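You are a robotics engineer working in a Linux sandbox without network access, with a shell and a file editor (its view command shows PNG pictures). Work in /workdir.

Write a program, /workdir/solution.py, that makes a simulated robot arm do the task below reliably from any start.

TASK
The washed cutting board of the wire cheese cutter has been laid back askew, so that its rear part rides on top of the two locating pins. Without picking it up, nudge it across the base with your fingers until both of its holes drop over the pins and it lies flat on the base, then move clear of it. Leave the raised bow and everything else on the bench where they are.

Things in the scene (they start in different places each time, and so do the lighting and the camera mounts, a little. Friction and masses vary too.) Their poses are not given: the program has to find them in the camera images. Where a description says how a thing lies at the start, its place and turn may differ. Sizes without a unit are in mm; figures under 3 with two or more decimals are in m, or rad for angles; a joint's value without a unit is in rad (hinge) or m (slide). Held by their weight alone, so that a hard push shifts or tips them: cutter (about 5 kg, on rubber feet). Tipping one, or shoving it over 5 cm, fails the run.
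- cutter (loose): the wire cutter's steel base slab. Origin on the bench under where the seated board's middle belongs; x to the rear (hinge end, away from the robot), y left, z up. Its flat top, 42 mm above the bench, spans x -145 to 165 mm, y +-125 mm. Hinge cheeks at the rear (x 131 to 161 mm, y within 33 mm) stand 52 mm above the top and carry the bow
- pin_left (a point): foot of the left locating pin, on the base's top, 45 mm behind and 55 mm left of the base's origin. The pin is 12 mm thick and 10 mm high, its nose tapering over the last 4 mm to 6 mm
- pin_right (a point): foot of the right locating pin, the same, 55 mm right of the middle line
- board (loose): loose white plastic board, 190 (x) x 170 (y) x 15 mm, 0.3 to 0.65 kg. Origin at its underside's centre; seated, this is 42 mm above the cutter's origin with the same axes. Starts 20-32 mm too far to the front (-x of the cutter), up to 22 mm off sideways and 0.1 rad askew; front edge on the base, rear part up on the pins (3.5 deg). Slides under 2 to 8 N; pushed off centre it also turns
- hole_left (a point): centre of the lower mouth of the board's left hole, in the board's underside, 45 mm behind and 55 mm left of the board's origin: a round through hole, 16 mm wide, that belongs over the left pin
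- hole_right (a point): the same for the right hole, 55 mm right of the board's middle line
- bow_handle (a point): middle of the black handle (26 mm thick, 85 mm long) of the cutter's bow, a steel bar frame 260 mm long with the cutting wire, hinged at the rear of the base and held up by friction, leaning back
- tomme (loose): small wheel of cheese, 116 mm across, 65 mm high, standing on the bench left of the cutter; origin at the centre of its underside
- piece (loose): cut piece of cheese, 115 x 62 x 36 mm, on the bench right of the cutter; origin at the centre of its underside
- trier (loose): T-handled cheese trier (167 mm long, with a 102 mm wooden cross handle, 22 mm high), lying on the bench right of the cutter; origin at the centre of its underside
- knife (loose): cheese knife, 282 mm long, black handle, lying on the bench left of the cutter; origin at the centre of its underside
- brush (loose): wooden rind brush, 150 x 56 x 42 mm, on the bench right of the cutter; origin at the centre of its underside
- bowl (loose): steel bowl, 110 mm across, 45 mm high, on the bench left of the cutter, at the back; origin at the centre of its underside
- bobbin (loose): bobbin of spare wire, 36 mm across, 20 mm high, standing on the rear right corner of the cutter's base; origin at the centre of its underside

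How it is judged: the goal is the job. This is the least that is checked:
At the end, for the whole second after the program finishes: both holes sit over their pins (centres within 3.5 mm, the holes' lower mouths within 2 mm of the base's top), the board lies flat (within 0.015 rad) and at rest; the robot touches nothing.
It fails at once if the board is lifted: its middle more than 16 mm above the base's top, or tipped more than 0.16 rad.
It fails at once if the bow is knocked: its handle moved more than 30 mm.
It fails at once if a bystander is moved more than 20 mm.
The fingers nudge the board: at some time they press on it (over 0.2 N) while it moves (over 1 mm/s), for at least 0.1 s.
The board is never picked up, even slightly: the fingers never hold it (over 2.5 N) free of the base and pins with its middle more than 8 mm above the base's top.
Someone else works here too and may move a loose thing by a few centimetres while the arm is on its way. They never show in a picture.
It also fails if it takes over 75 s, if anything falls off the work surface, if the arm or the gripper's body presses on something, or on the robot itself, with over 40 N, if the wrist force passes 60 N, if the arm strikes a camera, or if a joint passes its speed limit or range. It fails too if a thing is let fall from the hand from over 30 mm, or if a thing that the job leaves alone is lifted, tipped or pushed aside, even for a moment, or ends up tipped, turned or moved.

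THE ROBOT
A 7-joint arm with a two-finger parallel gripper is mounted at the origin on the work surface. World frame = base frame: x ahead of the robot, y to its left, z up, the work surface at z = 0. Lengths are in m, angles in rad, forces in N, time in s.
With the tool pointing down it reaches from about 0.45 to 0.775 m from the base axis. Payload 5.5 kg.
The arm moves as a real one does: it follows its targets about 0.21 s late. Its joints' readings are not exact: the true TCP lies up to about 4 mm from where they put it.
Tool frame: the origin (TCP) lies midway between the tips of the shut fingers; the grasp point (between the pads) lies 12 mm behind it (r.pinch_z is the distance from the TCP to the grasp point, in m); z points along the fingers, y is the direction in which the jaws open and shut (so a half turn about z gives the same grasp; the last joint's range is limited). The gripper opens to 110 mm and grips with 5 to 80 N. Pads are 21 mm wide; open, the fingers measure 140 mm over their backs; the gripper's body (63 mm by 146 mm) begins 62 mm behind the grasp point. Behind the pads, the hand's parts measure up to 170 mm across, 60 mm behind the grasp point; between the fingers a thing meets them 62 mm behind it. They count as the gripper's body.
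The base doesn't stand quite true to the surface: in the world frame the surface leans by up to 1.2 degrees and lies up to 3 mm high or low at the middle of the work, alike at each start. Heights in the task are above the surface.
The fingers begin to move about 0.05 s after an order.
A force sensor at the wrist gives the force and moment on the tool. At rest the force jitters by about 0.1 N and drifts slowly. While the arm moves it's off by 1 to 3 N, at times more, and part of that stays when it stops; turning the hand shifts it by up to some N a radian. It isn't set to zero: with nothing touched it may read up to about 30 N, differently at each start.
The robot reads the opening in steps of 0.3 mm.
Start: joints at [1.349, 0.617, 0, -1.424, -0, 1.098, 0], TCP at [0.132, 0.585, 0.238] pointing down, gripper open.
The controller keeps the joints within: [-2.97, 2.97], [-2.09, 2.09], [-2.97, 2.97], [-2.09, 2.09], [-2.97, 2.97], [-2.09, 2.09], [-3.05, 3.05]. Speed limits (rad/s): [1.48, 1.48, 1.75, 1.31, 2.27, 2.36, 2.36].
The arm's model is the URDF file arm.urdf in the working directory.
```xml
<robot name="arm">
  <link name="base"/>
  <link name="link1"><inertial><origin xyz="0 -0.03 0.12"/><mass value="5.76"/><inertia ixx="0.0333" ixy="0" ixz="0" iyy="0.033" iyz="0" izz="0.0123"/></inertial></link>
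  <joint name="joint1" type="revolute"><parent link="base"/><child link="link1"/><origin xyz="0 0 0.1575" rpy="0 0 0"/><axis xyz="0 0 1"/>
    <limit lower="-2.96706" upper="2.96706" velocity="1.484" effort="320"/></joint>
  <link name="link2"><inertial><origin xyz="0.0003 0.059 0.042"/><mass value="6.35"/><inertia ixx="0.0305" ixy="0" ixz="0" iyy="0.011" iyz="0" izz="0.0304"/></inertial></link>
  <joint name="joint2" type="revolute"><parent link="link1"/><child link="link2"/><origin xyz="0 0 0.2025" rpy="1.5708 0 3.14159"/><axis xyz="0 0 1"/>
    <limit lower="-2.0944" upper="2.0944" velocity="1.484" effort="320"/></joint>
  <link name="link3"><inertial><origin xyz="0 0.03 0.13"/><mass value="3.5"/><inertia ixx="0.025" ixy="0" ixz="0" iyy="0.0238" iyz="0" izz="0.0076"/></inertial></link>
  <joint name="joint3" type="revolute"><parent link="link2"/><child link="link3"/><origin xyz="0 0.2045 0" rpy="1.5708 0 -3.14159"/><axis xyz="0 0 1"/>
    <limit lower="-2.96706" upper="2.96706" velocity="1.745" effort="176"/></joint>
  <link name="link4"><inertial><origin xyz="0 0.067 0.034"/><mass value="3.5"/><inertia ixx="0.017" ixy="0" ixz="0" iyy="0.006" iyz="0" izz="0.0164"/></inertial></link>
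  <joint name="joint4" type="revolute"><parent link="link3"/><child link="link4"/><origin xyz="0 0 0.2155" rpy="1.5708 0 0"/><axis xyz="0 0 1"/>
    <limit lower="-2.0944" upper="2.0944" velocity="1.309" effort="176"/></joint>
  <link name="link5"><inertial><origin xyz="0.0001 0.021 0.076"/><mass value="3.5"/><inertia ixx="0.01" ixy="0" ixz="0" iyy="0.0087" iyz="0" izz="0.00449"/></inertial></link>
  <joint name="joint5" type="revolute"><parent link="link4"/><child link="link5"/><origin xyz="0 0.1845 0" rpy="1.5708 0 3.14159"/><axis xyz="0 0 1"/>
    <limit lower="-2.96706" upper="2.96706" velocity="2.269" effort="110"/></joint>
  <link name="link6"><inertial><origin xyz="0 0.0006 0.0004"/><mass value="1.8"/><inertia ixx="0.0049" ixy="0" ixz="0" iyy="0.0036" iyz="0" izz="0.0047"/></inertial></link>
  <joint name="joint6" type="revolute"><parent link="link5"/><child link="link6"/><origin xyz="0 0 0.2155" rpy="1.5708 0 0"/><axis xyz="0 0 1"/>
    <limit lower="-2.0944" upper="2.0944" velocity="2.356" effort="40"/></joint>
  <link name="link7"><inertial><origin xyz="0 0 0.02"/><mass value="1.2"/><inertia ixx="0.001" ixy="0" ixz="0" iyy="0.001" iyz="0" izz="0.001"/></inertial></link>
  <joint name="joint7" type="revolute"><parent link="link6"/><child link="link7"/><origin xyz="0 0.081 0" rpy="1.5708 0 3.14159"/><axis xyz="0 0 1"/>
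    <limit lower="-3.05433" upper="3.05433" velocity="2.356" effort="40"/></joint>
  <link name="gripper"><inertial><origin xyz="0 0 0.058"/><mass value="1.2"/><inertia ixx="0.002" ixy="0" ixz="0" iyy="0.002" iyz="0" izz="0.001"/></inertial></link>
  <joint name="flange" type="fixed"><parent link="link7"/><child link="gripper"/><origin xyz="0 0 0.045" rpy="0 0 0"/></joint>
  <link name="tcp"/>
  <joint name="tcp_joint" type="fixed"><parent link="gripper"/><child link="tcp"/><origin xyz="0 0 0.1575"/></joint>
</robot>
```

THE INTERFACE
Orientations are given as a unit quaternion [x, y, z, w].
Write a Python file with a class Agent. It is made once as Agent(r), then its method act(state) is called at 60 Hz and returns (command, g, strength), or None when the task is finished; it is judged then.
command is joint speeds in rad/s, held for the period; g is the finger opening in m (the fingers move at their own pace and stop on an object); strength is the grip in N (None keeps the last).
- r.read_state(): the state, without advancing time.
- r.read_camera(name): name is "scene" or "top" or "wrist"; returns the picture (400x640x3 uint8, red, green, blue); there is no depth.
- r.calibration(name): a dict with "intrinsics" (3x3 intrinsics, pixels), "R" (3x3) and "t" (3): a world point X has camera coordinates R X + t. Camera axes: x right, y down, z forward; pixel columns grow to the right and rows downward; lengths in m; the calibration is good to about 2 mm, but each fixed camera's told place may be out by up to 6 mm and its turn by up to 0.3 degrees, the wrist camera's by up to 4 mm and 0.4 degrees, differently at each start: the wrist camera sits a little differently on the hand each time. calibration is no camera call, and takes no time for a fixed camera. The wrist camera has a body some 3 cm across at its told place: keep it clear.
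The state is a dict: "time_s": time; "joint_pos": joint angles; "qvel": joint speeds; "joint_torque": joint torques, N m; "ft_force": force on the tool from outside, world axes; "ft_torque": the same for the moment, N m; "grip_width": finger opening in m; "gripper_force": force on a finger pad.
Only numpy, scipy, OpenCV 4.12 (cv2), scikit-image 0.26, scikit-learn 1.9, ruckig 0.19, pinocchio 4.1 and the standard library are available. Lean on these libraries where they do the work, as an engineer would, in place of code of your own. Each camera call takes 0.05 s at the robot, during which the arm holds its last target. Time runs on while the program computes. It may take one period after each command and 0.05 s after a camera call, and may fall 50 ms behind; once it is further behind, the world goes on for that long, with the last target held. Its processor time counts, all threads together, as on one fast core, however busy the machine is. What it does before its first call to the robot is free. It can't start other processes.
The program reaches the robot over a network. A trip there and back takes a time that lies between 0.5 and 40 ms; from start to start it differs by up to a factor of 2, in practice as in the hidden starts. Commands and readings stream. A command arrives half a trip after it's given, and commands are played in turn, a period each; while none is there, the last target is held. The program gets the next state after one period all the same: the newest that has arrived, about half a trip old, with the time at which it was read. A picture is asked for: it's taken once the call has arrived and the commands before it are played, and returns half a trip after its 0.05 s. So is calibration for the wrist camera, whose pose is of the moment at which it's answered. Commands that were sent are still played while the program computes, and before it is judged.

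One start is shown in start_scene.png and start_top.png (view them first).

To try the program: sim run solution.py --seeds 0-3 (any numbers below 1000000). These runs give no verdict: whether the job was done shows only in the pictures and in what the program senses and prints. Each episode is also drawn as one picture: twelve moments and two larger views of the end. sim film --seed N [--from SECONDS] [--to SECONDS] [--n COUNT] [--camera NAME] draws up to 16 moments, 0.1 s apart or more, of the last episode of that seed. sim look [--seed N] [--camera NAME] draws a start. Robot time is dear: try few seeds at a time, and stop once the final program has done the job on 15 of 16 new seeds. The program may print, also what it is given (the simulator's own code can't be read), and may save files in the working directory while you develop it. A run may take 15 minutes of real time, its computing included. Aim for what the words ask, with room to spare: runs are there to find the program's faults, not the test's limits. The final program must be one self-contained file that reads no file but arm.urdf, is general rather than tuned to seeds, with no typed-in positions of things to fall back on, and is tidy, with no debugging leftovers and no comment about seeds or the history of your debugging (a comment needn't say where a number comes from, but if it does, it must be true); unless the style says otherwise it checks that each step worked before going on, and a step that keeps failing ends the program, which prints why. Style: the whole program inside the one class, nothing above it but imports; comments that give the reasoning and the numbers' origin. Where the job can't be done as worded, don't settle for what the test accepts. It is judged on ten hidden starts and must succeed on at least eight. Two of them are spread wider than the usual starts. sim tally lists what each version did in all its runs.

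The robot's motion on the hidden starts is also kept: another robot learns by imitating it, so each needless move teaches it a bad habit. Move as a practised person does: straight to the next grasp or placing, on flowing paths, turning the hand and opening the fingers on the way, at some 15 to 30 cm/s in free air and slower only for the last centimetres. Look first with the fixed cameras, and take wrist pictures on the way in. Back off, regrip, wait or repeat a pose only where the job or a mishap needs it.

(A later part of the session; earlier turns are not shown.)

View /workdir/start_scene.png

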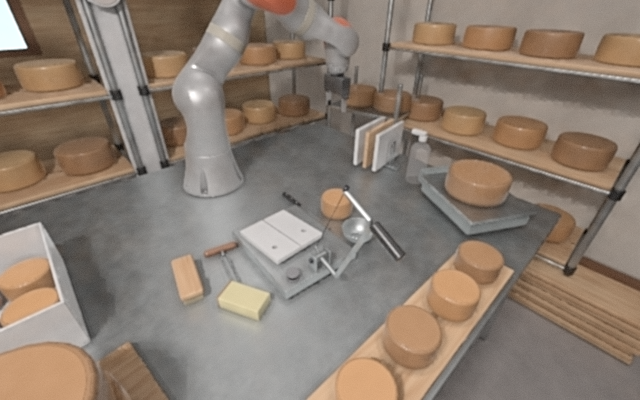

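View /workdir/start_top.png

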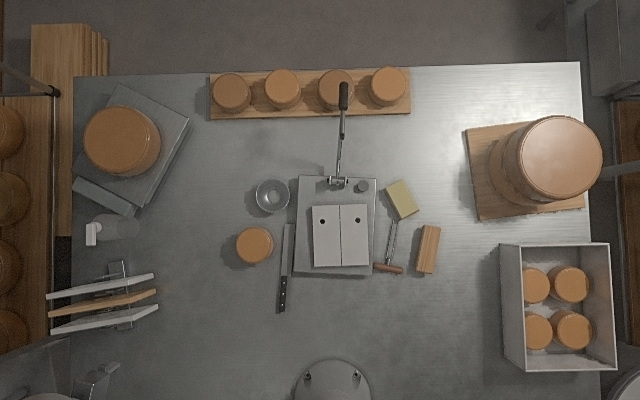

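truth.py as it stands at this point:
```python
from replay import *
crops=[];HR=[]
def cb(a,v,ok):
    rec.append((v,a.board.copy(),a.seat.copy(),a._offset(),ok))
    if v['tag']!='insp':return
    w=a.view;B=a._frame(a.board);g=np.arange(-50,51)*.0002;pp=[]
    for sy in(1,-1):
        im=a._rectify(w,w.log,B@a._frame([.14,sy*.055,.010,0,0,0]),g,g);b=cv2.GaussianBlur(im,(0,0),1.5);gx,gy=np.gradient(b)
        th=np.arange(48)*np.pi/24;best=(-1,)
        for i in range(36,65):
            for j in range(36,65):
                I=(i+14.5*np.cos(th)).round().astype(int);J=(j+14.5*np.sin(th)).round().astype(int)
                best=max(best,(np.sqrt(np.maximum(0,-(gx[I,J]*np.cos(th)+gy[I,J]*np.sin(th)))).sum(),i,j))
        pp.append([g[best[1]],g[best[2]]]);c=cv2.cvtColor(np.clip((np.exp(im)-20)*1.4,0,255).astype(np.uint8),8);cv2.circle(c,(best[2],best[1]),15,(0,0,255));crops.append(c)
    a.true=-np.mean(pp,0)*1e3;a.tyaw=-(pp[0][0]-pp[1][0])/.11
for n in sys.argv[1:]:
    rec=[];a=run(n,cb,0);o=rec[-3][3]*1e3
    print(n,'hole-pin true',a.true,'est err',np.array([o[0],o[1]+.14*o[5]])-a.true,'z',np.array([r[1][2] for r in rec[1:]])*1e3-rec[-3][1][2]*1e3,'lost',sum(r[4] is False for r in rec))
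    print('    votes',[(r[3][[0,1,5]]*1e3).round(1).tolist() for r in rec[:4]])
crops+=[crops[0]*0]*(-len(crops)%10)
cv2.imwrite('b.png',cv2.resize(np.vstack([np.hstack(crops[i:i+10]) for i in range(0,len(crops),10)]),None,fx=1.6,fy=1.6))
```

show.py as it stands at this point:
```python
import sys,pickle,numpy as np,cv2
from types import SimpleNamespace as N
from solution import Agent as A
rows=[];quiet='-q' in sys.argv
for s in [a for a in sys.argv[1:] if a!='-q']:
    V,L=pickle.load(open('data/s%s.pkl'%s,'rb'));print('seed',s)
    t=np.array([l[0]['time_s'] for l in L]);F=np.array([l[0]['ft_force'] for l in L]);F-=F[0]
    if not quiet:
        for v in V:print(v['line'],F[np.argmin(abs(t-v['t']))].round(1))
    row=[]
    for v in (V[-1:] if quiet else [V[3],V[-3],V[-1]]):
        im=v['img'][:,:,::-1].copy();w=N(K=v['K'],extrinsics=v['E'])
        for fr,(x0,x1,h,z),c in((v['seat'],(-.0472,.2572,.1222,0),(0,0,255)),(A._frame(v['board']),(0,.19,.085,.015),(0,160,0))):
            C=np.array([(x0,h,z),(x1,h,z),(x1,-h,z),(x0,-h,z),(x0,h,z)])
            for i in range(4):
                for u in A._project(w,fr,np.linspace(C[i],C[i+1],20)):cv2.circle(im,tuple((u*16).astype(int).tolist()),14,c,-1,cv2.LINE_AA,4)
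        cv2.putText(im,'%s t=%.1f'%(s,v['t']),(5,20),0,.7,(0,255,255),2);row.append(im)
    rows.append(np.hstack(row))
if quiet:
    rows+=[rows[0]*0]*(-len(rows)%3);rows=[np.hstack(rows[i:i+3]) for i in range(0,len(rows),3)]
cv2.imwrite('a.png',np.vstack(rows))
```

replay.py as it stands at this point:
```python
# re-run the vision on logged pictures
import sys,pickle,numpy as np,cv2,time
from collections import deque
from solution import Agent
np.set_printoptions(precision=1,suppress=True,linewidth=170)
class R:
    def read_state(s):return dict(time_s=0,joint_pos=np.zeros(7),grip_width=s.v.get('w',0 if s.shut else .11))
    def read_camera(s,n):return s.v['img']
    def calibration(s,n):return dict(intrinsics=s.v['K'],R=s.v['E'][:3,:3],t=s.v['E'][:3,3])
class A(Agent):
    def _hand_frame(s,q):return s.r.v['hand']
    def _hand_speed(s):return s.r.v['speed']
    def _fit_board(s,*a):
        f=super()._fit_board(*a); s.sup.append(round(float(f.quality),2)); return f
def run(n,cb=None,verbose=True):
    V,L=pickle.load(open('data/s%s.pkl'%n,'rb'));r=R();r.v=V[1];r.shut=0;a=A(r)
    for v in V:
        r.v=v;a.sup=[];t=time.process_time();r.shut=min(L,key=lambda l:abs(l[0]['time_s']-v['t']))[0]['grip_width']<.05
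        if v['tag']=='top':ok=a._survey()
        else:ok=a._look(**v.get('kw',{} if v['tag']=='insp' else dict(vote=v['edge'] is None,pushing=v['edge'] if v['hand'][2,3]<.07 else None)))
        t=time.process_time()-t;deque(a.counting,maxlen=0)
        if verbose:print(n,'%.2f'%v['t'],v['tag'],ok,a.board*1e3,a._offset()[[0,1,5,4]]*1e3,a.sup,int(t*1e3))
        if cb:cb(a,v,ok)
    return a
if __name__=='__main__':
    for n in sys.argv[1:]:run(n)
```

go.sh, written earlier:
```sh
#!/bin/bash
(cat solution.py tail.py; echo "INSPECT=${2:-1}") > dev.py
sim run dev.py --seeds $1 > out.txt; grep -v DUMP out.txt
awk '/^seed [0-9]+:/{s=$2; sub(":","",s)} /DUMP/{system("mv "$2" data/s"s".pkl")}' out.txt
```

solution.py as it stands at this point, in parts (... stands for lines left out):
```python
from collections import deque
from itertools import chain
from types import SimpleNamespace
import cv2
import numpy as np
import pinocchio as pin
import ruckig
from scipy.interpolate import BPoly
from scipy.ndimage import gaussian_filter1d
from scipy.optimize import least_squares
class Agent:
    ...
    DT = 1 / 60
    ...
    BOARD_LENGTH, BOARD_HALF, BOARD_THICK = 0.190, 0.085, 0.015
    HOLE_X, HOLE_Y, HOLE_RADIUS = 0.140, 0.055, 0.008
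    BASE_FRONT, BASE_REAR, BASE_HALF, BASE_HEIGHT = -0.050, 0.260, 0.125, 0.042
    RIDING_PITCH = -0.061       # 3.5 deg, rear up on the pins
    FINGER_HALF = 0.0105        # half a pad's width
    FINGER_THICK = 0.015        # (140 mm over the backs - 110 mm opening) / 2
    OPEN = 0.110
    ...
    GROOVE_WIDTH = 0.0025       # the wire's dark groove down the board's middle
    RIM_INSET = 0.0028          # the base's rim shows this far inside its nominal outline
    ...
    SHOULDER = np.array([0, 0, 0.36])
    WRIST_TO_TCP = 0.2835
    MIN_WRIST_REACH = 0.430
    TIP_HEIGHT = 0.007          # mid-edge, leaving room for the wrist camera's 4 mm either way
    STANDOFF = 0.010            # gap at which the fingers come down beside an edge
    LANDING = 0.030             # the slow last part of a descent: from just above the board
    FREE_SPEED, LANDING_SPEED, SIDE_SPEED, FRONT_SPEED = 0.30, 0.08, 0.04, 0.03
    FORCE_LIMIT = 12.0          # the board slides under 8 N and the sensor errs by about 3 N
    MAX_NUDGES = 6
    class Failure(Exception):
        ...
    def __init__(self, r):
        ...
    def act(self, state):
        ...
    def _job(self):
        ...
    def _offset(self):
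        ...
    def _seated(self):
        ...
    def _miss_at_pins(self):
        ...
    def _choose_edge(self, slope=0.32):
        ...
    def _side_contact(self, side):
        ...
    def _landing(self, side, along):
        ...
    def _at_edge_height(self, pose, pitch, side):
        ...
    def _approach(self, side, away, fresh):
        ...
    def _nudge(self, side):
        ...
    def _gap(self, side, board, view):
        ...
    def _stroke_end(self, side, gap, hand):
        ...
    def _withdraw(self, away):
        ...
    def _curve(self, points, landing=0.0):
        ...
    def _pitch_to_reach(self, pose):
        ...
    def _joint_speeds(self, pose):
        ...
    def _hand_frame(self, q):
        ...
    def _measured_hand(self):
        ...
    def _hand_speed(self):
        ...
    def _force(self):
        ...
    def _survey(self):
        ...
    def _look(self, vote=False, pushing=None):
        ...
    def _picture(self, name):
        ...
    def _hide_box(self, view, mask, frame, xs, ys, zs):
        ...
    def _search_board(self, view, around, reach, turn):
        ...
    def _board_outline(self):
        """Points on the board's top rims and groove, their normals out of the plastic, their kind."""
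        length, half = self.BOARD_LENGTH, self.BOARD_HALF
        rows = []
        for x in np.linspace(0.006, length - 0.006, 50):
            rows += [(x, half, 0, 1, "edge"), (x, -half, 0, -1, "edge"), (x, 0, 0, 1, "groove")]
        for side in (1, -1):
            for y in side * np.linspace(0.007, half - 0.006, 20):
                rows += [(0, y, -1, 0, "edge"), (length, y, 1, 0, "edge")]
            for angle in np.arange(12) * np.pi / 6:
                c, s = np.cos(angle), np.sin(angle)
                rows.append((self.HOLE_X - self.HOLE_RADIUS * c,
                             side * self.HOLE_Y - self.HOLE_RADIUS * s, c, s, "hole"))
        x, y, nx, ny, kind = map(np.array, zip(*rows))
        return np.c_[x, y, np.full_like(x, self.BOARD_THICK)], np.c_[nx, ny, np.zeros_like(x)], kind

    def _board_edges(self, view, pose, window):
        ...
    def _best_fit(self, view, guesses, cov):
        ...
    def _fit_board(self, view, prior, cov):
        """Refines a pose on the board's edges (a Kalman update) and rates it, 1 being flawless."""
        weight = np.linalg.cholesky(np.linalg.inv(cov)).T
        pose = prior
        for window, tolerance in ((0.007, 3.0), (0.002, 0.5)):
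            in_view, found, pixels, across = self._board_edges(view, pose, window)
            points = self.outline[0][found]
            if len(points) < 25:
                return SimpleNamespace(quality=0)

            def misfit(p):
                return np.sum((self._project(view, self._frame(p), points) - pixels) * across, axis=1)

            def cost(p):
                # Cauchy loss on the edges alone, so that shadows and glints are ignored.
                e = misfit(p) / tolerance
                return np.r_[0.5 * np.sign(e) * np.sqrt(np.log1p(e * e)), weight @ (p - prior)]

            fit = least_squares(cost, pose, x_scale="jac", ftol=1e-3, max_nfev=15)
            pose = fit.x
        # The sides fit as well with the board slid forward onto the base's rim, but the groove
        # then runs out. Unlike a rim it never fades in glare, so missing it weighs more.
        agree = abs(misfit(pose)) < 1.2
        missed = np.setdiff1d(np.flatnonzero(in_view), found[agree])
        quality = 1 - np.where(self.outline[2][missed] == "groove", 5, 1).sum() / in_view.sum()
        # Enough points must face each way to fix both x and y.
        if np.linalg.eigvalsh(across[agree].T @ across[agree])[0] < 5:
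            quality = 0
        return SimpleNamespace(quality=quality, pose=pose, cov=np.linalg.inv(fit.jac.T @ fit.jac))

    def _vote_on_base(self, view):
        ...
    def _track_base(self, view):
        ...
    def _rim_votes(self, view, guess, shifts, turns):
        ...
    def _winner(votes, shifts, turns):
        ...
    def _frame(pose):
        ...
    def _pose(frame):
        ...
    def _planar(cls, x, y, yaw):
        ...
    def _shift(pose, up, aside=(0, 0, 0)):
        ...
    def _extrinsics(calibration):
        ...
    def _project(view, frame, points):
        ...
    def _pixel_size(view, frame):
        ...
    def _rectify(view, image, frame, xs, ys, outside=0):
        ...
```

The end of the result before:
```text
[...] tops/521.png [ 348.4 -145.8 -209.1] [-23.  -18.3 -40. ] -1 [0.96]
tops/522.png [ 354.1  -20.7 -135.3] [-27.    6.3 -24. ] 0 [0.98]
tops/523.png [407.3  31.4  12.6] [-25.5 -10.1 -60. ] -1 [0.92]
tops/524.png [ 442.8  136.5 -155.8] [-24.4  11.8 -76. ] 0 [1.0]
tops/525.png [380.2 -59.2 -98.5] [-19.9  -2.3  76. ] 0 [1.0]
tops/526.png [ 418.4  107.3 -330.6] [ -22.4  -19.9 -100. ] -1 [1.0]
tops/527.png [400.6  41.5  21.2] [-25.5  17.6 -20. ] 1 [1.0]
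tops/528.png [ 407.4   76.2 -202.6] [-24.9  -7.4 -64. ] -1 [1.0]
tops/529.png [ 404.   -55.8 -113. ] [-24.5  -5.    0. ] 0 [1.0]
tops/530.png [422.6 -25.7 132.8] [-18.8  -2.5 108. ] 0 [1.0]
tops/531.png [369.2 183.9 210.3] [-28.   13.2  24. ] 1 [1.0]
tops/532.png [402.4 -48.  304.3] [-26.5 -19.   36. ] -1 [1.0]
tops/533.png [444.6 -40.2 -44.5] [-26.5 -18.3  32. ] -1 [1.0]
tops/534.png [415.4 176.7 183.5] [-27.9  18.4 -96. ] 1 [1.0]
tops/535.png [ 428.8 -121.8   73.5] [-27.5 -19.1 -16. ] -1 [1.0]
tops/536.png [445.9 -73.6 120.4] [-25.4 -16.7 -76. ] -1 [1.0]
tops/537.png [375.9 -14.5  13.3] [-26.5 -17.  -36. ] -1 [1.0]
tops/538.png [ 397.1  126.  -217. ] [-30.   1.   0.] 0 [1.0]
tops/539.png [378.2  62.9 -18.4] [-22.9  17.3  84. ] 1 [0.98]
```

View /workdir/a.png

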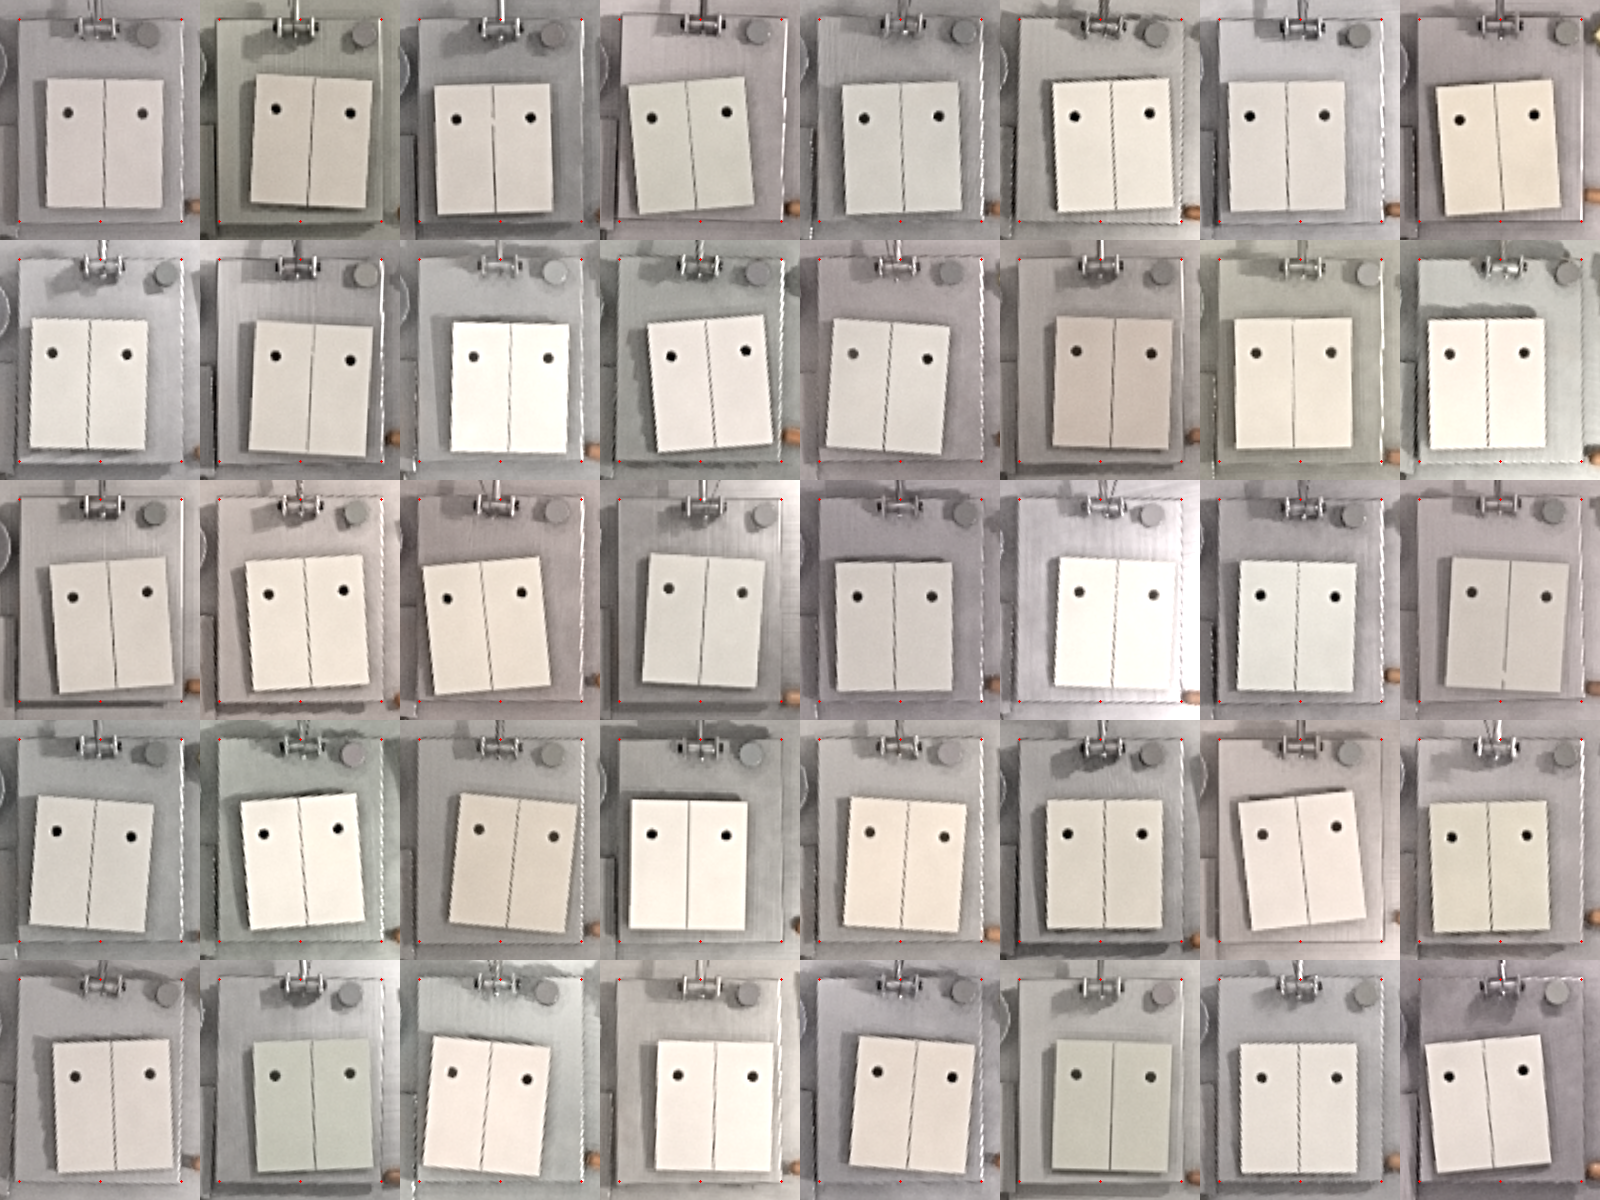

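```bash
cd /workdir; python3 - <<'E'
s=open('solution.py').read()
def rep(a,b):
    global s
    assert s.count(a)==1,(s.count(a),a)
    s=s.replace(a,b)
rep('''Unlike a rim it never fades in glare, so missing it weighs more.
''','''Unlike a rim it doesn't fade in glare, so missing it weighs more,
        # provided that it is wider than a pixel.
        heavy = 5 if self._pixel_size(view, self._frame(pose)) < 0.8 * self.GROOVE_WIDTH else 1
''')
rep('== "groove", 5, 1)','== "groove", heavy, 1)')
open('solution.py','w').write(s)
E
./go.sh 521,530,526,512; OMP_NUM_THREADS=1 python3 truth.py 521 530 526 512; python3 show.py 521 530 526 512
```

View /workdir/a.png

```text
seed 521: ran (13.93 s, 0.19 s of it while the program computed)
  peaks (forces smoothed over 0.04 s; joint_speed as a share of its limit): {'wrist_N': 3.31, 'joint_speed': 0.52}
  printed:
    nudge -1 [-23.8 -16.3 -32.3] -> [-29.2  -3.3  30.4 -61.8]
    nudge 0 [-28.7  -4.6  34.2] -> [1.7 0.5 5.7 4.8]
    The board is seated (1.8, 0.1 mm off, turned 0.005, tipped -0.010 rad).
    job time 10.8
seed 530: ran (9.97 s, 0.12 s of it while the program computed)
  peaks (forces smoothed over 0.04 s; joint_speed as a share of its limit): {'wrist_N': 3.33, 'joint_speed': 0.5}
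  printed:
    nudge 0 [-19.8 -11.4  96.6] -> [ 1.4  0.1 -6.3  2.8]
    The board is seated (1.9, 0.6 mm off, turned -0.005, tipped 0.002 rad).
    job time 6.8583
seed 526: ran (13.95 s, 0.33 s of it while the program computed)
  peaks (forces smoothed over 0.04 s; joint_speed as a share of its limit): {'wrist_N': 3.32, 'joint_speed': 0.46}
  printed:
    nudge -1 [-20.8  -9.6 -96.4] -> [-29.7   2.2  -3.7 -64.6]
    nudge 0 [-29.7   1.    0.3] -> [ 0.3  0.5 -2.9  2.7]
    The board is seated (0.5, 0.2 mm off, turned -0.001, tipped -0.004 rad).
    job time 10.8417
seed 512: ran (18.07 s, 1.18 s of it while the program computed)
  peaks (forces smoothed over 0.04 s; joint_speed as a share of its limit): {'wrist_N': 5.55, 'joint_speed': 0.4}
  printed:
    LOST at 1.9
    LOST at 3.2833
    approach aborted 3.2833
    LOST at 3.9417
    LOST at 5.3833
    approach aborted 5.3833
    LOST at 6.05
    LOST at 7.525
    approach aborted 7.525
    LOST at 8.1833
    LOST at 9.6167
    approach aborted 9.6167
    LOST at 10.275
    LOST at 11.7417
    approach aborted 11.7417
    LOST at 12.4083
    LOST at 13.7833
    approach aborted 13.7833
    Stopped: the board has not dropped over its pins (-27.3, 22.8 mm off, turned -0.071, tipped -0.061 rad)
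    job time 14.875
seed 512 drawn, picture: /workdir/pics/film_21_512.png
seed 521 drawn, picture: /workdir/pics/film_21_521.png
seed 526 drawn, picture: /workdir/pics/film_21_526.png
seed 530 drawn, picture: /workdir/pics/film_21_530.png
4 run
521 hole-pin true [1.  0.5] est err [0.7 0.8] z [-1.2 -0.4  0.2  0.  -0.1 -0.3 -0.3 -0.9 -0.5 -0.2 -0.1  0.   0.   0.2  0.1] lost 0
    votes [[-25.5, -16.2, -32.0], [-24.0, -16.1, -36.0], [-24.0, -16.2, -32.0], [-24.0, -16.2, -32.0]]
530 hole-pin true [1.4 0.3] est err [-0.  -1.1] z [-1.1 -0.5 -0.1 -0.4 -0.1 -0.1 -0.2  0.   0.4  0.2] lost 0
    votes [[-19.8, -11.3, 108.0], [-17.9, -11.5, 96.0], [-19.4, -11.0, 96.0], [-19.4, -11.0, 96.0]]
526 hole-pin true [0.3 0.4] est err [ 0.  -0.3] z [ 0.5  0.3 -0.9 -0.4 -0.4 -0.1 -0.3 -0.4 -0.  -0.9 -0.4 -0.3 -0.2  0.   0.1  0. ] lost 0
    votes [[-20.9, -11.0, -96.0], [-20.4, -9.4, -100.0], [-21.4, -9.7, -88.0], [-20.4, -10.4, -100.0]]
512 hole-pin true [-1.2 -0.1] est err [-25.7  13.4] z [-2.6 -2.3 -0.7 -0.7 -0.7  2.5 -0.2 -0.2 -0.2  2.7 -1.  -1.  -1.   2.9 -0.  -0.  -0.   3.1 -1.2 -1.2 -1.2  1.9  0.   0.   1.6  1.6] lost 12
    votes [[-27.5, 19.7, -48.0], [-27.5, 19.7, -48.0], [-26.4, 22.8, -68.0], [-26.4, 22.8, -68.0]]
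seed 521
 0.01 top  e=None B  369.6 -149.6   40.4    1.6  -62.6 -250.4 | off  -25.5  -16.2  -32.0  -61.0 | hand    0.0    0.0    0.0    0.0    0.0 | 114ms [0.99] [0. 0. 0.]
 3.43 vote e=None B  371.2 -147.9   39.1   15.1  -59.2 -269.2 | off  -25.5  -16.2  -32.0  -61.0 | hand   39.8   -4.2  157.1    1.7  203.7 | 75ms [0.86, 0.84, 0.0, 0.0] [-0.  -1.3 -0. ]
 3.80 vote e=None B  371.6 -146.0   39.9   17.7  -59.7 -264.9 | off  -24.0  -16.1  -36.0  -61.0 | hand   67.5  -70.4  130.1    0.3   76.7 | 10ms [1.0] [ 1.3 -2.9  1. ]
 4.17 vote e=None B  372.0 -146.3   40.5   16.3  -60.0 -264.3 | off  -24.0  -16.2  -32.0  -61.0 | hand   85.6 -119.9   71.8   -0.9  -16.3 | 9ms [0.98] [ 1.5 -2.2 -1.1]
 4.82 look e=None B  372.2 -146.5   40.3   17.3  -60.3 -264.7 | off  -23.8  -16.3  -32.3  -61.4 | hand   89.4 -129.5   15.4   -0.9  -31.9 | 12ms [0.97] [ 0.8 -0.6 -0.3]
 5.22 look e=-1   B  372.2 -146.5   40.1   18.6  -61.3 -264.4 | off  -23.8  -16.3  -31.9  -62.5 | hand   89.4 -126.2    9.7   -1.1  -32.1 | 11ms [0.97] [ 0.5 -1.1  0.1]
 5.55 look e=-1   B  371.0 -143.0   39.9   20.4  -61.8 -243.5 | off  -25.7  -13.1  -10.9  -62.5 | hand   89.5 -116.2    9.9   -1.3  -32.1 | 9ms [0.95] [ 0.2 -2.   1. ]
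 6.12 look e=-1   B  369.9 -132.7   40.0   23.5  -62.0 -202.4 | off  -29.2   -3.3   30.4  -61.8 | hand   89.5 -101.9    9.6   -1.4  -32.1 | 14ms [0.98] [ 0.7 -2.   1.1]
 7.27 look e=None B  368.0 -132.2   39.4   14.2  -60.2 -199.9 | off  -30.2   -3.6   33.8  -60.3 | hand  -22.1  -22.4   56.8  160.4   18.1 | 17ms [0.96] [-0.   1.3  0.1]
 7.92 look e=None B  368.7 -133.5   39.7   13.5  -57.9 -199.5 | off  -28.7   -4.6   34.2  -58.0 | hand  -49.8   -4.1   14.8  208.1   30.8 | 19ms [0.97] [ 0.7 -1.1 -1.3]
 8.38 look e=0    B  368.6 -133.5   40.1   13.2  -57.5 -199.2 | off  -28.5   -4.1   34.4  -57.6 | hand  -45.5   -2.9    8.5  205.1   27.1 | 16ms [0.97] [ 0.1 -1.  -0.1]
 8.77 look e=0    B  376.6 -134.2   40.2   13.7  -58.6 -217.2 | off  -20.6   -3.4   16.4  -58.9 | hand  -36.0   -1.9    8.5  204.9   17.9 | 17ms [0.98] [-0.7 -0.9 -0.8]
 9.16 look e=0    B  386.7 -135.1   40.3   14.4  -60.8 -225.7 | off  -10.8   -1.4   11.0  -61.2 | hand  -26.3    0.1    8.7  204.8   12.0 | 19ms [0.98] [ 0.2 -0.7 -1.2]
 9.75 look e=0    B  399.2 -136.4   40.3   13.7    5.3 -230.0 | off    1.7    0.5    5.7    4.8 | hand  -15.8    2.1    9.1  204.4    1.5 | 40ms [0.81, 0.96] [ 0.9 -0.8 -0.2]
10.80 look e=None B  399.4 -136.6   40.4   13.0   -9.1 -228.3 | off    1.8    0.1    4.6   -9.6 | hand  -30.5    3.2  110.2  203.9   -1.7 | 12ms [0.97] [ 0.7 -0.6  0.9]
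12.63 insp e=None B  399.4 -136.6   40.4   13.0   -9.1 -228.3 | off    1.8    0.1    4.6   -9.6 | hand  110.0    0.0   75.0    0.1    0.0 | 0ms [0.97] [ 0.6 -0.7 -0. ]
seed 530
 0.01 top  e=None B  447.9  -59.8   43.0    0.2  -62.7  127.2 | off  -19.8  -11.3  108.0  -61.0 | hand    0.0    0.0    0.0    0.0    0.0 | 106ms [1.0] [0. 0. 0.]
 2.70 vote e=None B  450.0  -58.1   39.1   12.6  -68.0  125.0 | off  -19.8  -11.3  108.0  -61.0 | hand  -73.0  110.3  163.2   54.3  313.9 | 11ms [0.95] [ 0.4 -2.6 -0.6]
 2.99 vote e=None B  448.9  -57.7   39.7   14.9  -65.7  122.1 | off  -17.9  -11.5   96.0  -61.0 | hand  -51.2   45.3  133.9   24.5  195.0 | 10ms [0.93] [-0.1 -0.2  0.2]
 3.37 vote e=None B  448.7  -57.8   40.1   14.9  -66.4  121.7 | off  -19.4  -11.0   96.0  -61.0 | hand  -40.3   -3.6   70.8    6.2  111.5 | 11ms [0.95] [-0.3 -1.1 -1.7]
 4.02 look e=None B  448.5  -58.3   39.8   13.9  -66.4  122.4 | off  -19.8  -11.4   96.6  -61.1 | hand  -39.9  -12.6   13.0    5.4   96.0 | 16ms [0.89] [-0.8 -0.3 -0.5]
 4.47 look e=0    B  448.5  -58.2   40.1   13.6  -66.4  121.6 | off  -20.0  -11.3   95.8  -61.2 | hand  -36.1  -10.9    7.0    5.1   82.7 | 16ms [0.95] [-1.  -0.3  0.2]
 4.87 look e=0    B  452.4  -55.8   40.0   14.8  -67.6   92.0 | off  -16.0   -8.9   66.3  -62.6 | hand  -27.3   -6.6    7.0    4.9   52.4 | 19ms [0.96] [-2.3 -0.2  0.1]
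 5.28 look e=0    B  460.9  -50.6   40.0   17.9  -69.0   47.7 | off   -7.4   -3.9   22.2  -64.7 | hand  -18.1   -1.1    7.1    4.5   17.9 | 18ms [0.95] [-1.9 -0.5  0.1]
 5.81 look e=0    B  469.5  -46.5   40.2   18.2   -1.0   20.4 | off    1.4    0.1   -6.3    2.8 | hand  -10.8    3.1    6.9    3.9   -3.8 | 21ms [0.94] [-0.9 -0.5  0.4]
 6.86 look e=None B  469.9  -46.0   40.5   18.5   -1.6   22.1 | off    1.9    0.6   -4.6    2.3 | hand  -24.9    5.1  107.8    3.4   -4.3 | 13ms [0.99] [-1.1 -0.7  1. ]
 8.67 insp e=None B  469.9  -46.0   40.5   18.5   -1.6   22.1 | off    1.9    0.6   -4.6    2.3 | hand  110.0    0.0   75.0    3.9   -0.1 | 0ms [0.99] [-1.  -0.4  0. ]
seed 526
 0.01 top  e=None B  422.8   85.9   42.0    1.8  -62.3 -324.4 | off  -20.9  -11.0  -96.0  -61.0 | hand    0.0    0.0    0.0    0.0    0.0 | 117ms [1.0] [0. 0. 0.]
 2.83 vote e=None B  416.4   87.6   45.3   15.6  -53.9 -344.5 | off  -20.9  -11.0  -96.0  -61.0 | hand   29.7  -27.9  160.0   -2.4  205.4 | 60ms [0.6, 0.74, 0.0, 0.52] [-1.6 -0.6  0.3]
 3.19 vote e=None B  416.9   88.6   45.1   18.0  -52.8 -343.9 | off  -20.4   -9.4 -100.0  -61.0 | hand   73.8  -85.3  131.4   -6.2   34.2 | 63ms [0.83, 0.83, 0.0, 0.0] [0.4 0.8 1.3]
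 3.62 vote e=None B  416.6   88.9   43.9   14.6  -51.6 -339.2 | off  -21.4   -9.7  -88.0  -61.0 | hand   98.6 -125.1   73.1   -9.4  -74.6 | 8ms [0.89] [ 0.6 -0.5 -0.4]
 4.27 look e=None B  416.4   89.8   44.4   16.2  -54.4 -335.8 | off  -20.8   -9.6  -96.4  -64.0 | hand  102.8 -133.1   15.2   -9.4 -100.0 | 13ms [1.0] [ 0.2  0.4 -0.7]
 4.67 look e=-1   B  416.8   90.4   44.5   18.4  -56.3 -339.3 | off  -20.6   -8.8  -99.7  -66.1 | hand  102.9 -129.7    9.1   -9.7 -100.0 | 10ms [0.96] [-0.1  0.4 -0.2]
 5.01 look e=-1   B  416.7   90.4   44.7   20.6  -58.2 -340.0 | off  -20.6   -8.9 -100.2  -68.3 | hand  102.9 -119.3    9.0  -10.0  -99.9 | 13ms [0.92] [ 0.2 -0.8  0.4]
 5.33 look e=-1   B  413.4   95.6   44.5   22.6  -57.3 -294.1 | off  -25.1   -4.6  -54.3  -66.5 | hand  102.9 -109.0    9.5  -10.2 -100.0 | 14ms [0.92] [ 0.1 -0.3 -0.3]
 5.84 look e=-1   B  410.6  103.3   44.4   24.7  -56.5 -243.6 | off  -29.7    2.2   -3.7  -64.6 | hand  102.9  -96.2    9.5  -10.4  -99.9 | 14ms [0.94] [-0.1 -0.9  1.4]
 7.02 look e=None B  409.0  102.5   44.8   10.8  -54.0 -237.3 | off  -30.7    1.3    1.7  -61.9 | hand  -21.2  -15.6   55.3   67.9  -22.1 | 74ms [0.85, 0.85, 0.51, 0.0] [-1.7  2.8  1.4]
 7.74 look e=None B  409.5  101.4   43.9   11.6  -52.4 -238.8 | off  -29.7    1.0    0.3  -60.3 | hand  -50.8    2.0   14.9   95.2    0.1 | 17ms [1.0] [-0.1  0.7 -0.4]
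 8.20 look e=0    B  409.6  101.3   44.4   11.6  -53.5 -239.4 | off  -29.7    0.8   -0.3  -61.4 | hand  -46.7    1.7    8.4   93.1    0.6 | 17ms [0.99] [-0.3  0.4 -0.3]
 8.59 look e=0    B  412.4  100.8   44.6   11.1  -54.0 -243.1 | off  -26.5    1.1   -4.1  -62.0 | hand  -36.8    1.8    8.0   93.2    0.7 | 13ms [0.98] [-1.4  0.9  0.9]
 8.99 look e=0    B  422.3   98.0   44.7   11.0  -55.8 -241.2 | off  -16.7    1.0   -2.1  -63.7 | hand  -27.1    1.7    7.8   93.3    1.7 | 17ms [0.92] [-1.3  1.5  2.2]
 9.80 look e=0    B  438.8   93.4   44.9   11.2   10.7 -241.2 | off    0.3    0.5   -2.9    2.7 | hand  -10.6    0.8    7.7   92.9    3.7 | 15ms [1.0] [0.3 0.3 0.2]
10.84 look e=None B  438.4   93.5   44.9   11.3    4.3 -241.2 | off    0.5    0.2   -1.3   -3.6 | hand  -25.6    1.8  108.3   92.5    5.3 | 15ms [0.92] [-0.5 -0.4  1.3]
12.65 insp e=None B  438.4   93.5   44.9   11.3    4.3 -241.2 | off    0.5    0.2   -1.3   -3.6 | hand  110.0   -0.0   75.0    0.0   -0.0 | 0ms [0.92] [0.1 0.6 0.1]
seed 512
 0.01 top  e=None B  366.1  162.1   42.9    2.8  -62.3 -214.5 | off  -27.5   19.7  -48.0  -61.0 | hand    0.0    0.0    0.0    0.0    0.0 | 130ms [1.0] [0. 0. 0.]
 1.90 LOST e=None B  366.1  162.1   42.9    2.8  -62.3 -214.5 | off  -27.5   19.7  -48.0  -61.0 | hand  -53.4  193.9  173.2    2.1  329.3 | 63ms [-0.48, -0.03, -0.24, -0.15] [ 0.8 -1.8 -0.7]
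 2.27 vote e=None B  365.9  157.4   43.3   16.0  -53.7 -225.9 | off  -27.5   19.7  -48.0  -61.0 | hand   -3.6  160.2  137.9   -5.2  109.2 | 9ms [0.92] [ 2.4 -1.   0.2]
 2.64 vote e=None B  365.0  159.2   44.9   18.3  -45.8 -221.8 | off  -26.4   22.8  -68.0  -61.0 | hand   31.7  134.5   71.6  -14.7  -47.7 | 11ms [0.93] [ 2.5 -0.6 -1.4]
 3.28 LOST e=None B  365.0  159.2   44.9   18.3  -45.8 -221.8 | off  -26.4   22.8  -68.0  -61.0 | hand   35.8  129.0   15.0  -15.0  -67.9 | 66ms [0.0, 0.0, 0.0, 0.0] [ 0.1 -0.2 -0.9]
 3.94 LOST e=None B  365.0  159.2   44.9   18.3  -45.8 -221.8 | off  -26.4   22.8  -68.0  -61.0 | hand   35.4  135.6   35.5  -14.7  -67.7 | 65ms [0.0, 0.0, 0.0, 0.0] [ 0.3 -1.2 -0.3]
 4.30 vote e=None B  364.6  159.3   48.1   21.2  -48.1 -220.7 | off  -26.4   22.8  -68.0  -61.0 | hand   35.5  136.0   91.7  -12.6  -68.9 | 68ms [0.79, 0.79, 0.0, 0.0] [ 0.6 -0.3  2.2]
 4.74 vote e=None B  365.2  159.6   45.4   21.2  -44.8 -221.0 | off  -26.9   22.7  -64.0  -61.0 | hand   33.8  130.6   74.6  -16.3  -64.0 | 11ms [0.98] [-0.2 -1.2 -1.6]
 5.38 LOST e=None B  365.2  159.6   45.4   21.2  -44.8 -221.0 | off  -26.9   22.7  -64.0  -61.0 | hand   34.7  129.2   15.5  -16.0  -63.6 | 66ms [0.0, 0.0, 0.0, 0.0] [ 0.4 -0.7 -1. ]
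 6.05 LOST e=None B  365.2  159.6   45.4   21.2  -44.8 -221.0 | off  -26.9   22.7  -64.0  -61.0 | hand   34.5  135.9   37.1  -15.7  -63.6 | 73ms [0.0, 0.0, 0.0, 0.0] [-0.2 -1.2 -1.4]
 6.44 vote e=None B  364.6  159.1   48.3   21.9  -47.2 -221.6 | off  -26.9   22.7  -64.0  -61.0 | hand   34.5  136.6   96.5  -13.8  -63.1 | 63ms [0.84, 0.84, 0.0, 0.28] [1.6 0.2 3.9]
 6.88 vote e=None B  365.5  159.5   44.5   18.4  -43.0 -221.8 | off  -26.9   22.7  -64.0  -61.0 | hand   33.4  130.6   74.5  -18.1  -62.9 | 44ms [0.7, 0.96] [ 0.4 -0.5 -1.6]
 7.53 LOST e=None B  365.5  159.5   44.5   18.4  -43.0 -221.8 | off  -26.9   22.7  -64.0  -61.0 | hand   34.7  129.2   15.2  -17.8  -63.6 | 66ms [0.0, 0.0, 0.0, 0.0] [ 0.  -0.6 -0.9]
 8.18 LOST e=None B  365.5  159.5   44.5   18.4  -43.0 -221.8 | off  -26.9   22.7  -64.0  -61.0 | hand   34.4  135.7   35.5  -17.5  -63.6 | 57ms [0.0, 0.0, 0.0, 0.0] [-0.2 -0.5 -0.7]
 8.53 vote e=None B  365.2  159.2   48.5   24.5  -46.9 -219.4 | off  -26.9   22.7  -64.0  -61.0 | hand   34.6  136.8   90.3  -13.9  -66.3 | 67ms [0.75, 0.75, 0.0, 0.3] [1.  0.5 1.8]
 8.97 vote e=None B  365.4  159.6   45.6   20.6  -44.4 -221.6 | off  -26.9   23.4  -72.0  -61.0 | hand   34.8  131.0   74.6  -16.7  -70.5 | 9ms [0.96] [ 1.2 -0.8 -1. ]
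 9.62 LOST e=None B  365.4  159.6   45.6   20.6  -44.4 -221.6 | off  -26.9   23.4  -72.0  -61.0 | hand   35.6  129.5   15.5  -16.5  -71.5 | 61ms [0.0, 0.0, 0.0, 0.0] [ 0.9 -0.6 -0.9]
10.28 LOST e=None B  365.4  159.6   45.6   20.6  -44.4 -221.6 | off  -26.9   23.4  -72.0  -61.0 | hand   35.3  136.0   35.5  -16.2  -71.6 | 64ms [0.0, 0.0, 0.0, 0.0] [ 1.1 -0.6 -2.3]
10.64 vote e=None B  364.3  159.4   48.7   27.5  -48.4 -222.8 | off  -26.9   23.4  -72.0  -61.0 | hand   36.0  137.4   92.4  -12.3  -70.7 | 67ms [0.82, 0.78, 0.0, 0.0] [ 0.3 -0.1  2.1]
11.09 vote e=None B  365.4  159.7   44.4   23.1  -43.7 -222.4 | off  -26.9   22.7  -64.0  -61.0 | hand   33.4  130.9   75.3  -17.3  -63.3 | 40ms [0.72, 0.96] [ 0.9  0.2 -0.7]
11.74 LOST e=None B  365.4  159.7   44.4   23.1  -43.7 -222.4 | off  -26.9   23.4  -72.0  -61.0 | hand   35.5  129.5   15.3  -17.2  -71.6 | 67ms [0.0, 0.0, 0.0, 0.0] [ 0.9 -0.7 -1. ]
12.41 LOST e=None B  365.4  159.7   44.4   23.1  -43.7 -222.4 | off  -26.9   23.4  -72.0  -61.0 | hand   35.3  136.2   37.1  -16.9  -71.5 | 62ms [0.0, 0.0, 0.0, 0.0] [ 0.6 -0.6 -1.8]
12.78 vote e=None B  364.7  159.4   47.5   24.7  -44.6 -223.9 | off  -26.9   23.4  -72.0  -61.0 | hand   35.2  137.1   95.2  -16.3  -70.1 | 12ms [0.9] [ 0.4 -0.4  4.7]
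13.14 vote e=None B  365.4  159.5   45.6   23.1  -43.9 -221.3 | off  -26.9   23.4  -72.0  -61.0 | hand   34.8  131.3   73.7  -17.2  -73.3 | 10ms [0.98] [ 1.  -0.9 -1.4]
13.78 LOST e=None B  365.4  159.5   45.6   23.1  -43.9 -221.3 | off  -26.9   23.4  -72.0  -61.0 | hand   35.6  129.5   15.4  -17.0  -71.8 | 54ms [0.0, 0.0, 0.0, 0.0] [-0.1 -0.3 -0.6]
14.88 look e=None B  365.0  158.9   47.2   13.0  -45.0 -219.8 | off  -27.3   22.8  -71.1  -61.3 | hand   34.4  146.1  109.5  -16.7  -71.8 | 10ms [0.99] [ 0.9 -0.8  1.9]
16.77 insp e=None B  365.0  158.9   47.2   13.0  -45.0 -219.8 | off  -27.3   22.8  -71.1  -61.3 | hand  110.0    0.0   75.0    0.0   -0.0 | 0ms [0.99] [ 0.4 -0.5  0.1]
```

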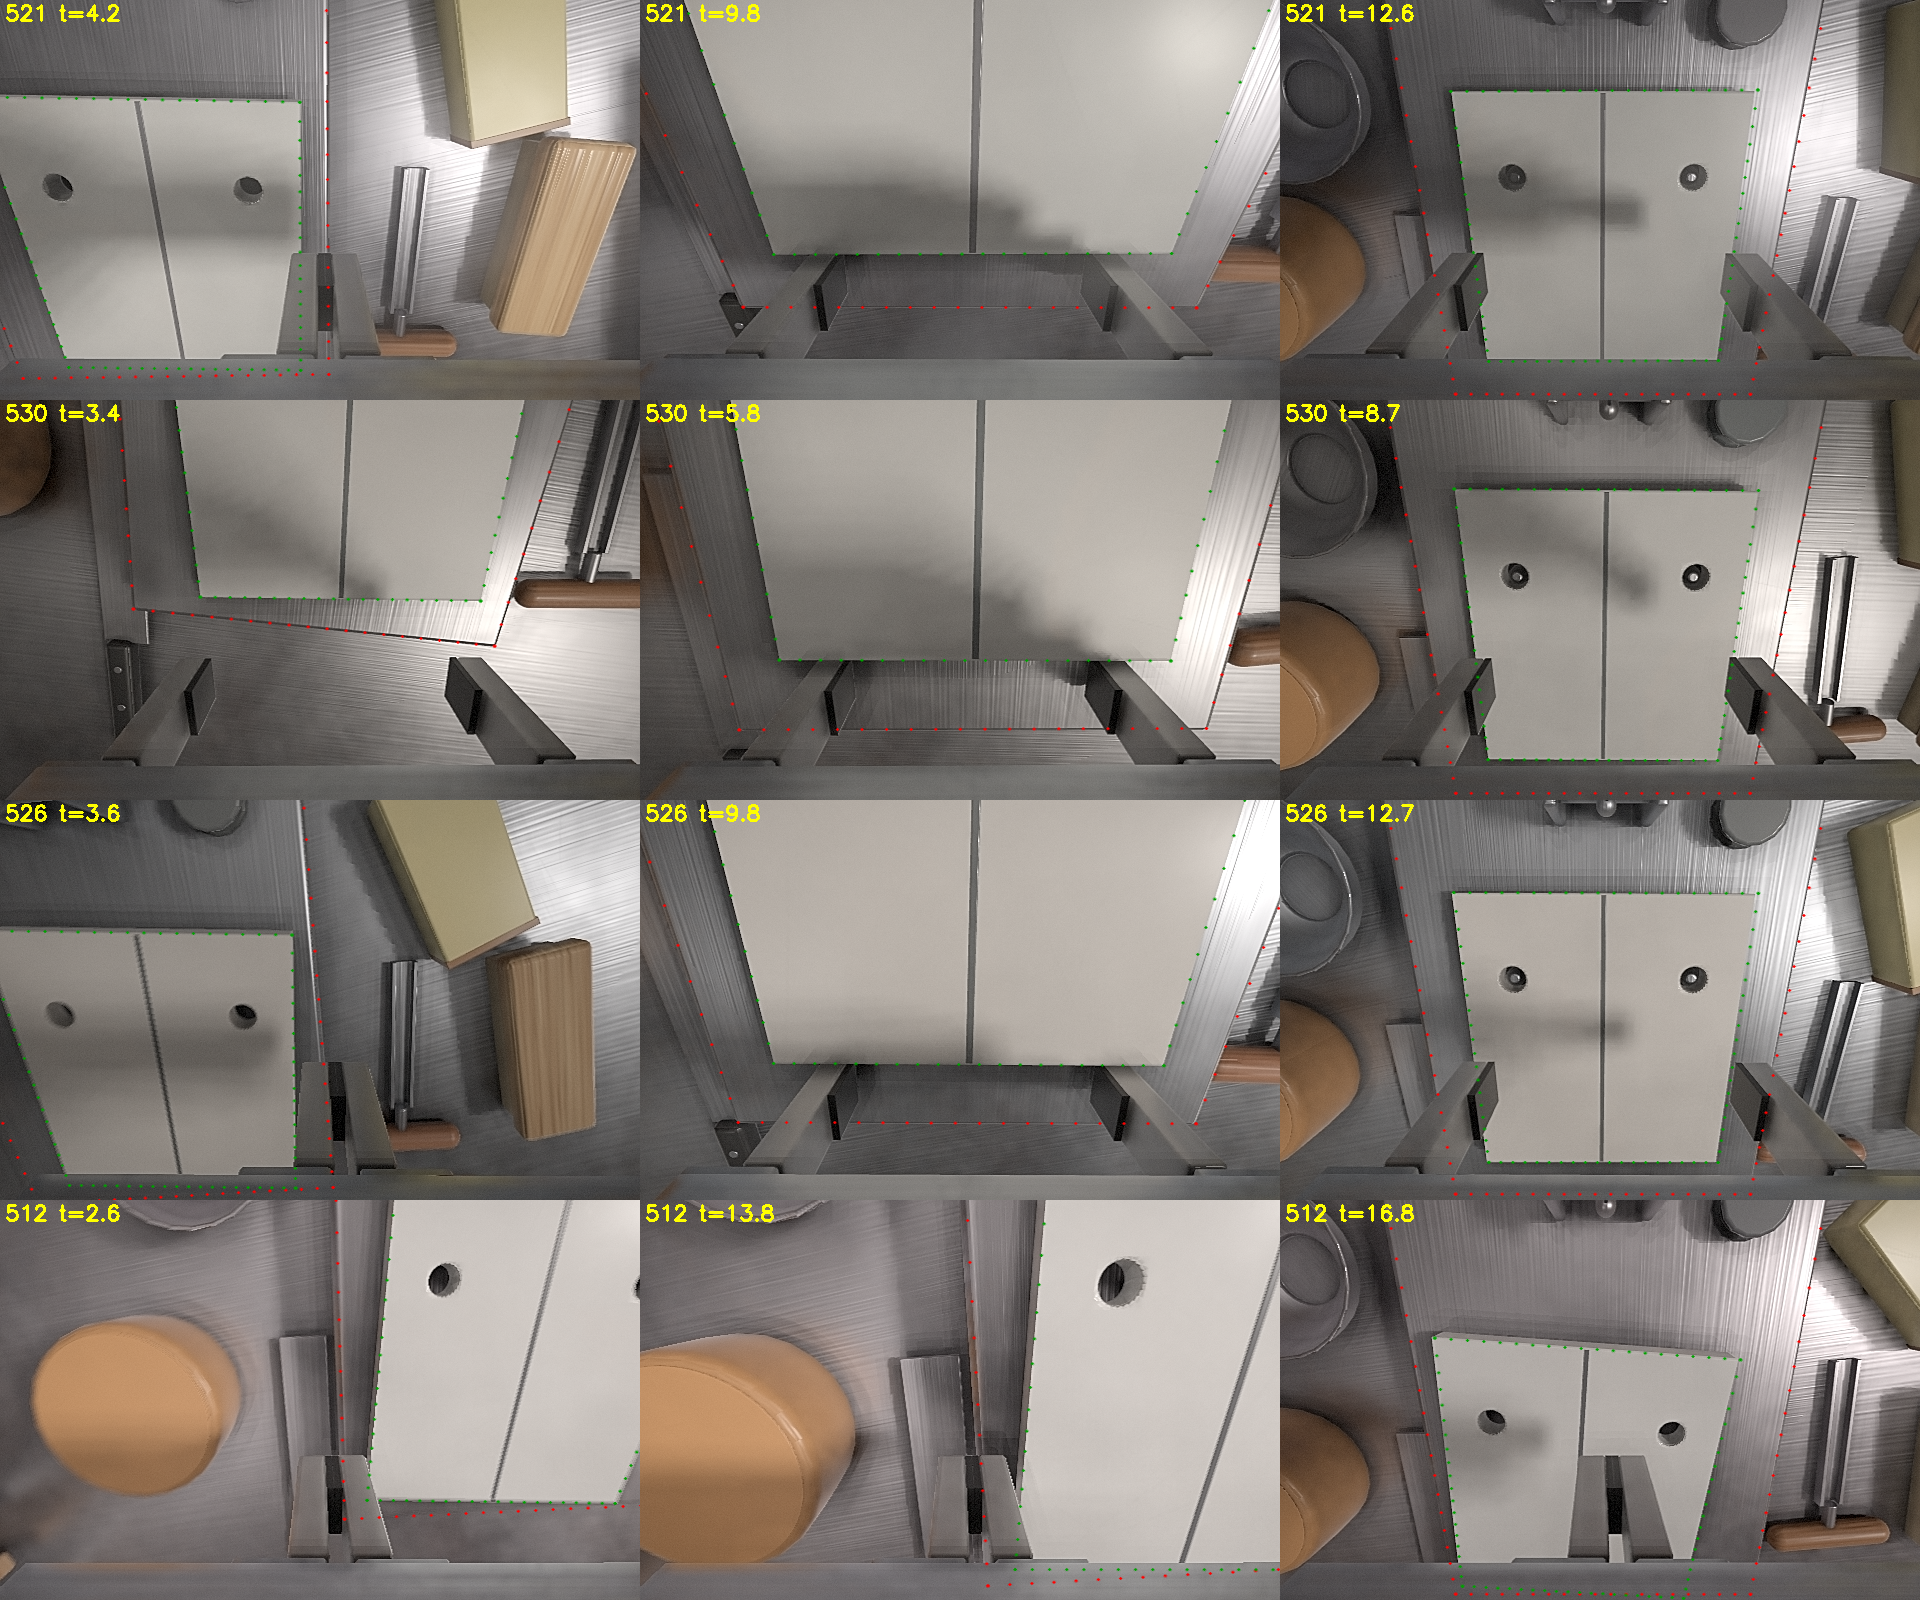

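```bash
cd /workdir; export OMP_NUM_THREADS=1; cat > hole.py <<'E'
from replay import *
Z=[]
def cb(a,v,ok):
    if v['tag']=='top' or not ok or v['speed']>.06:return
    w=a.view;use,rows,U,N=a._board_edges(w,a.board,.002);P,n,k=(o[rows] for o in a.outline);F=a._frame(a.board)
    u=a._project(w,F,P);d=((U-u)*N).sum(1)/((a._project(w,F,P+n*.001)-u)*N).sum(1)
    if (k=='hole').sum()>3 and v['tag']=='insp':print(s,np.percentile(d[k=='hole'],[10,50,90]),np.percentile(d[k=='edge'],[10,50,90]))
np.set_printoptions(precision=2)
for s in sys.argv[1:]:run(s,cb,0)
E
sed -i 's|np.arange(12) \* np.pi / 6|np.arange(32) * np.pi / 16|' solution.py; python3 hole.py 1 2 3 4 5 6 521 530 526 512
```

```text
1 [-0.62 -0.4  -0.21] [-0.1   0.01  0.11]
2 [-0.48 -0.3  -0.03] [-0.08 -0.    0.1 ]
3 [-0.46 -0.31 -0.06] [-0.13  0.01  0.16]
4 [-0.49 -0.37 -0.04] [-0.08 -0.01  0.13]
5 [-0.52 -0.12  0.04] [-0.15  0.    0.15]
6 [-0.39 -0.27 -0.04] [-0.1   0.    0.14]
521 [-0.41 -0.35 -0.2 ] [-0.11 -0.    0.12]
530 [-0.35 -0.19 -0.02] [-0.14 -0.    0.11]
526 [-0.45 -0.23 -0.02] [-0.28  0.01  0.18]
512 [-0.63 -0.45 -0.26] [-0.09 -0.01  0.13]
```

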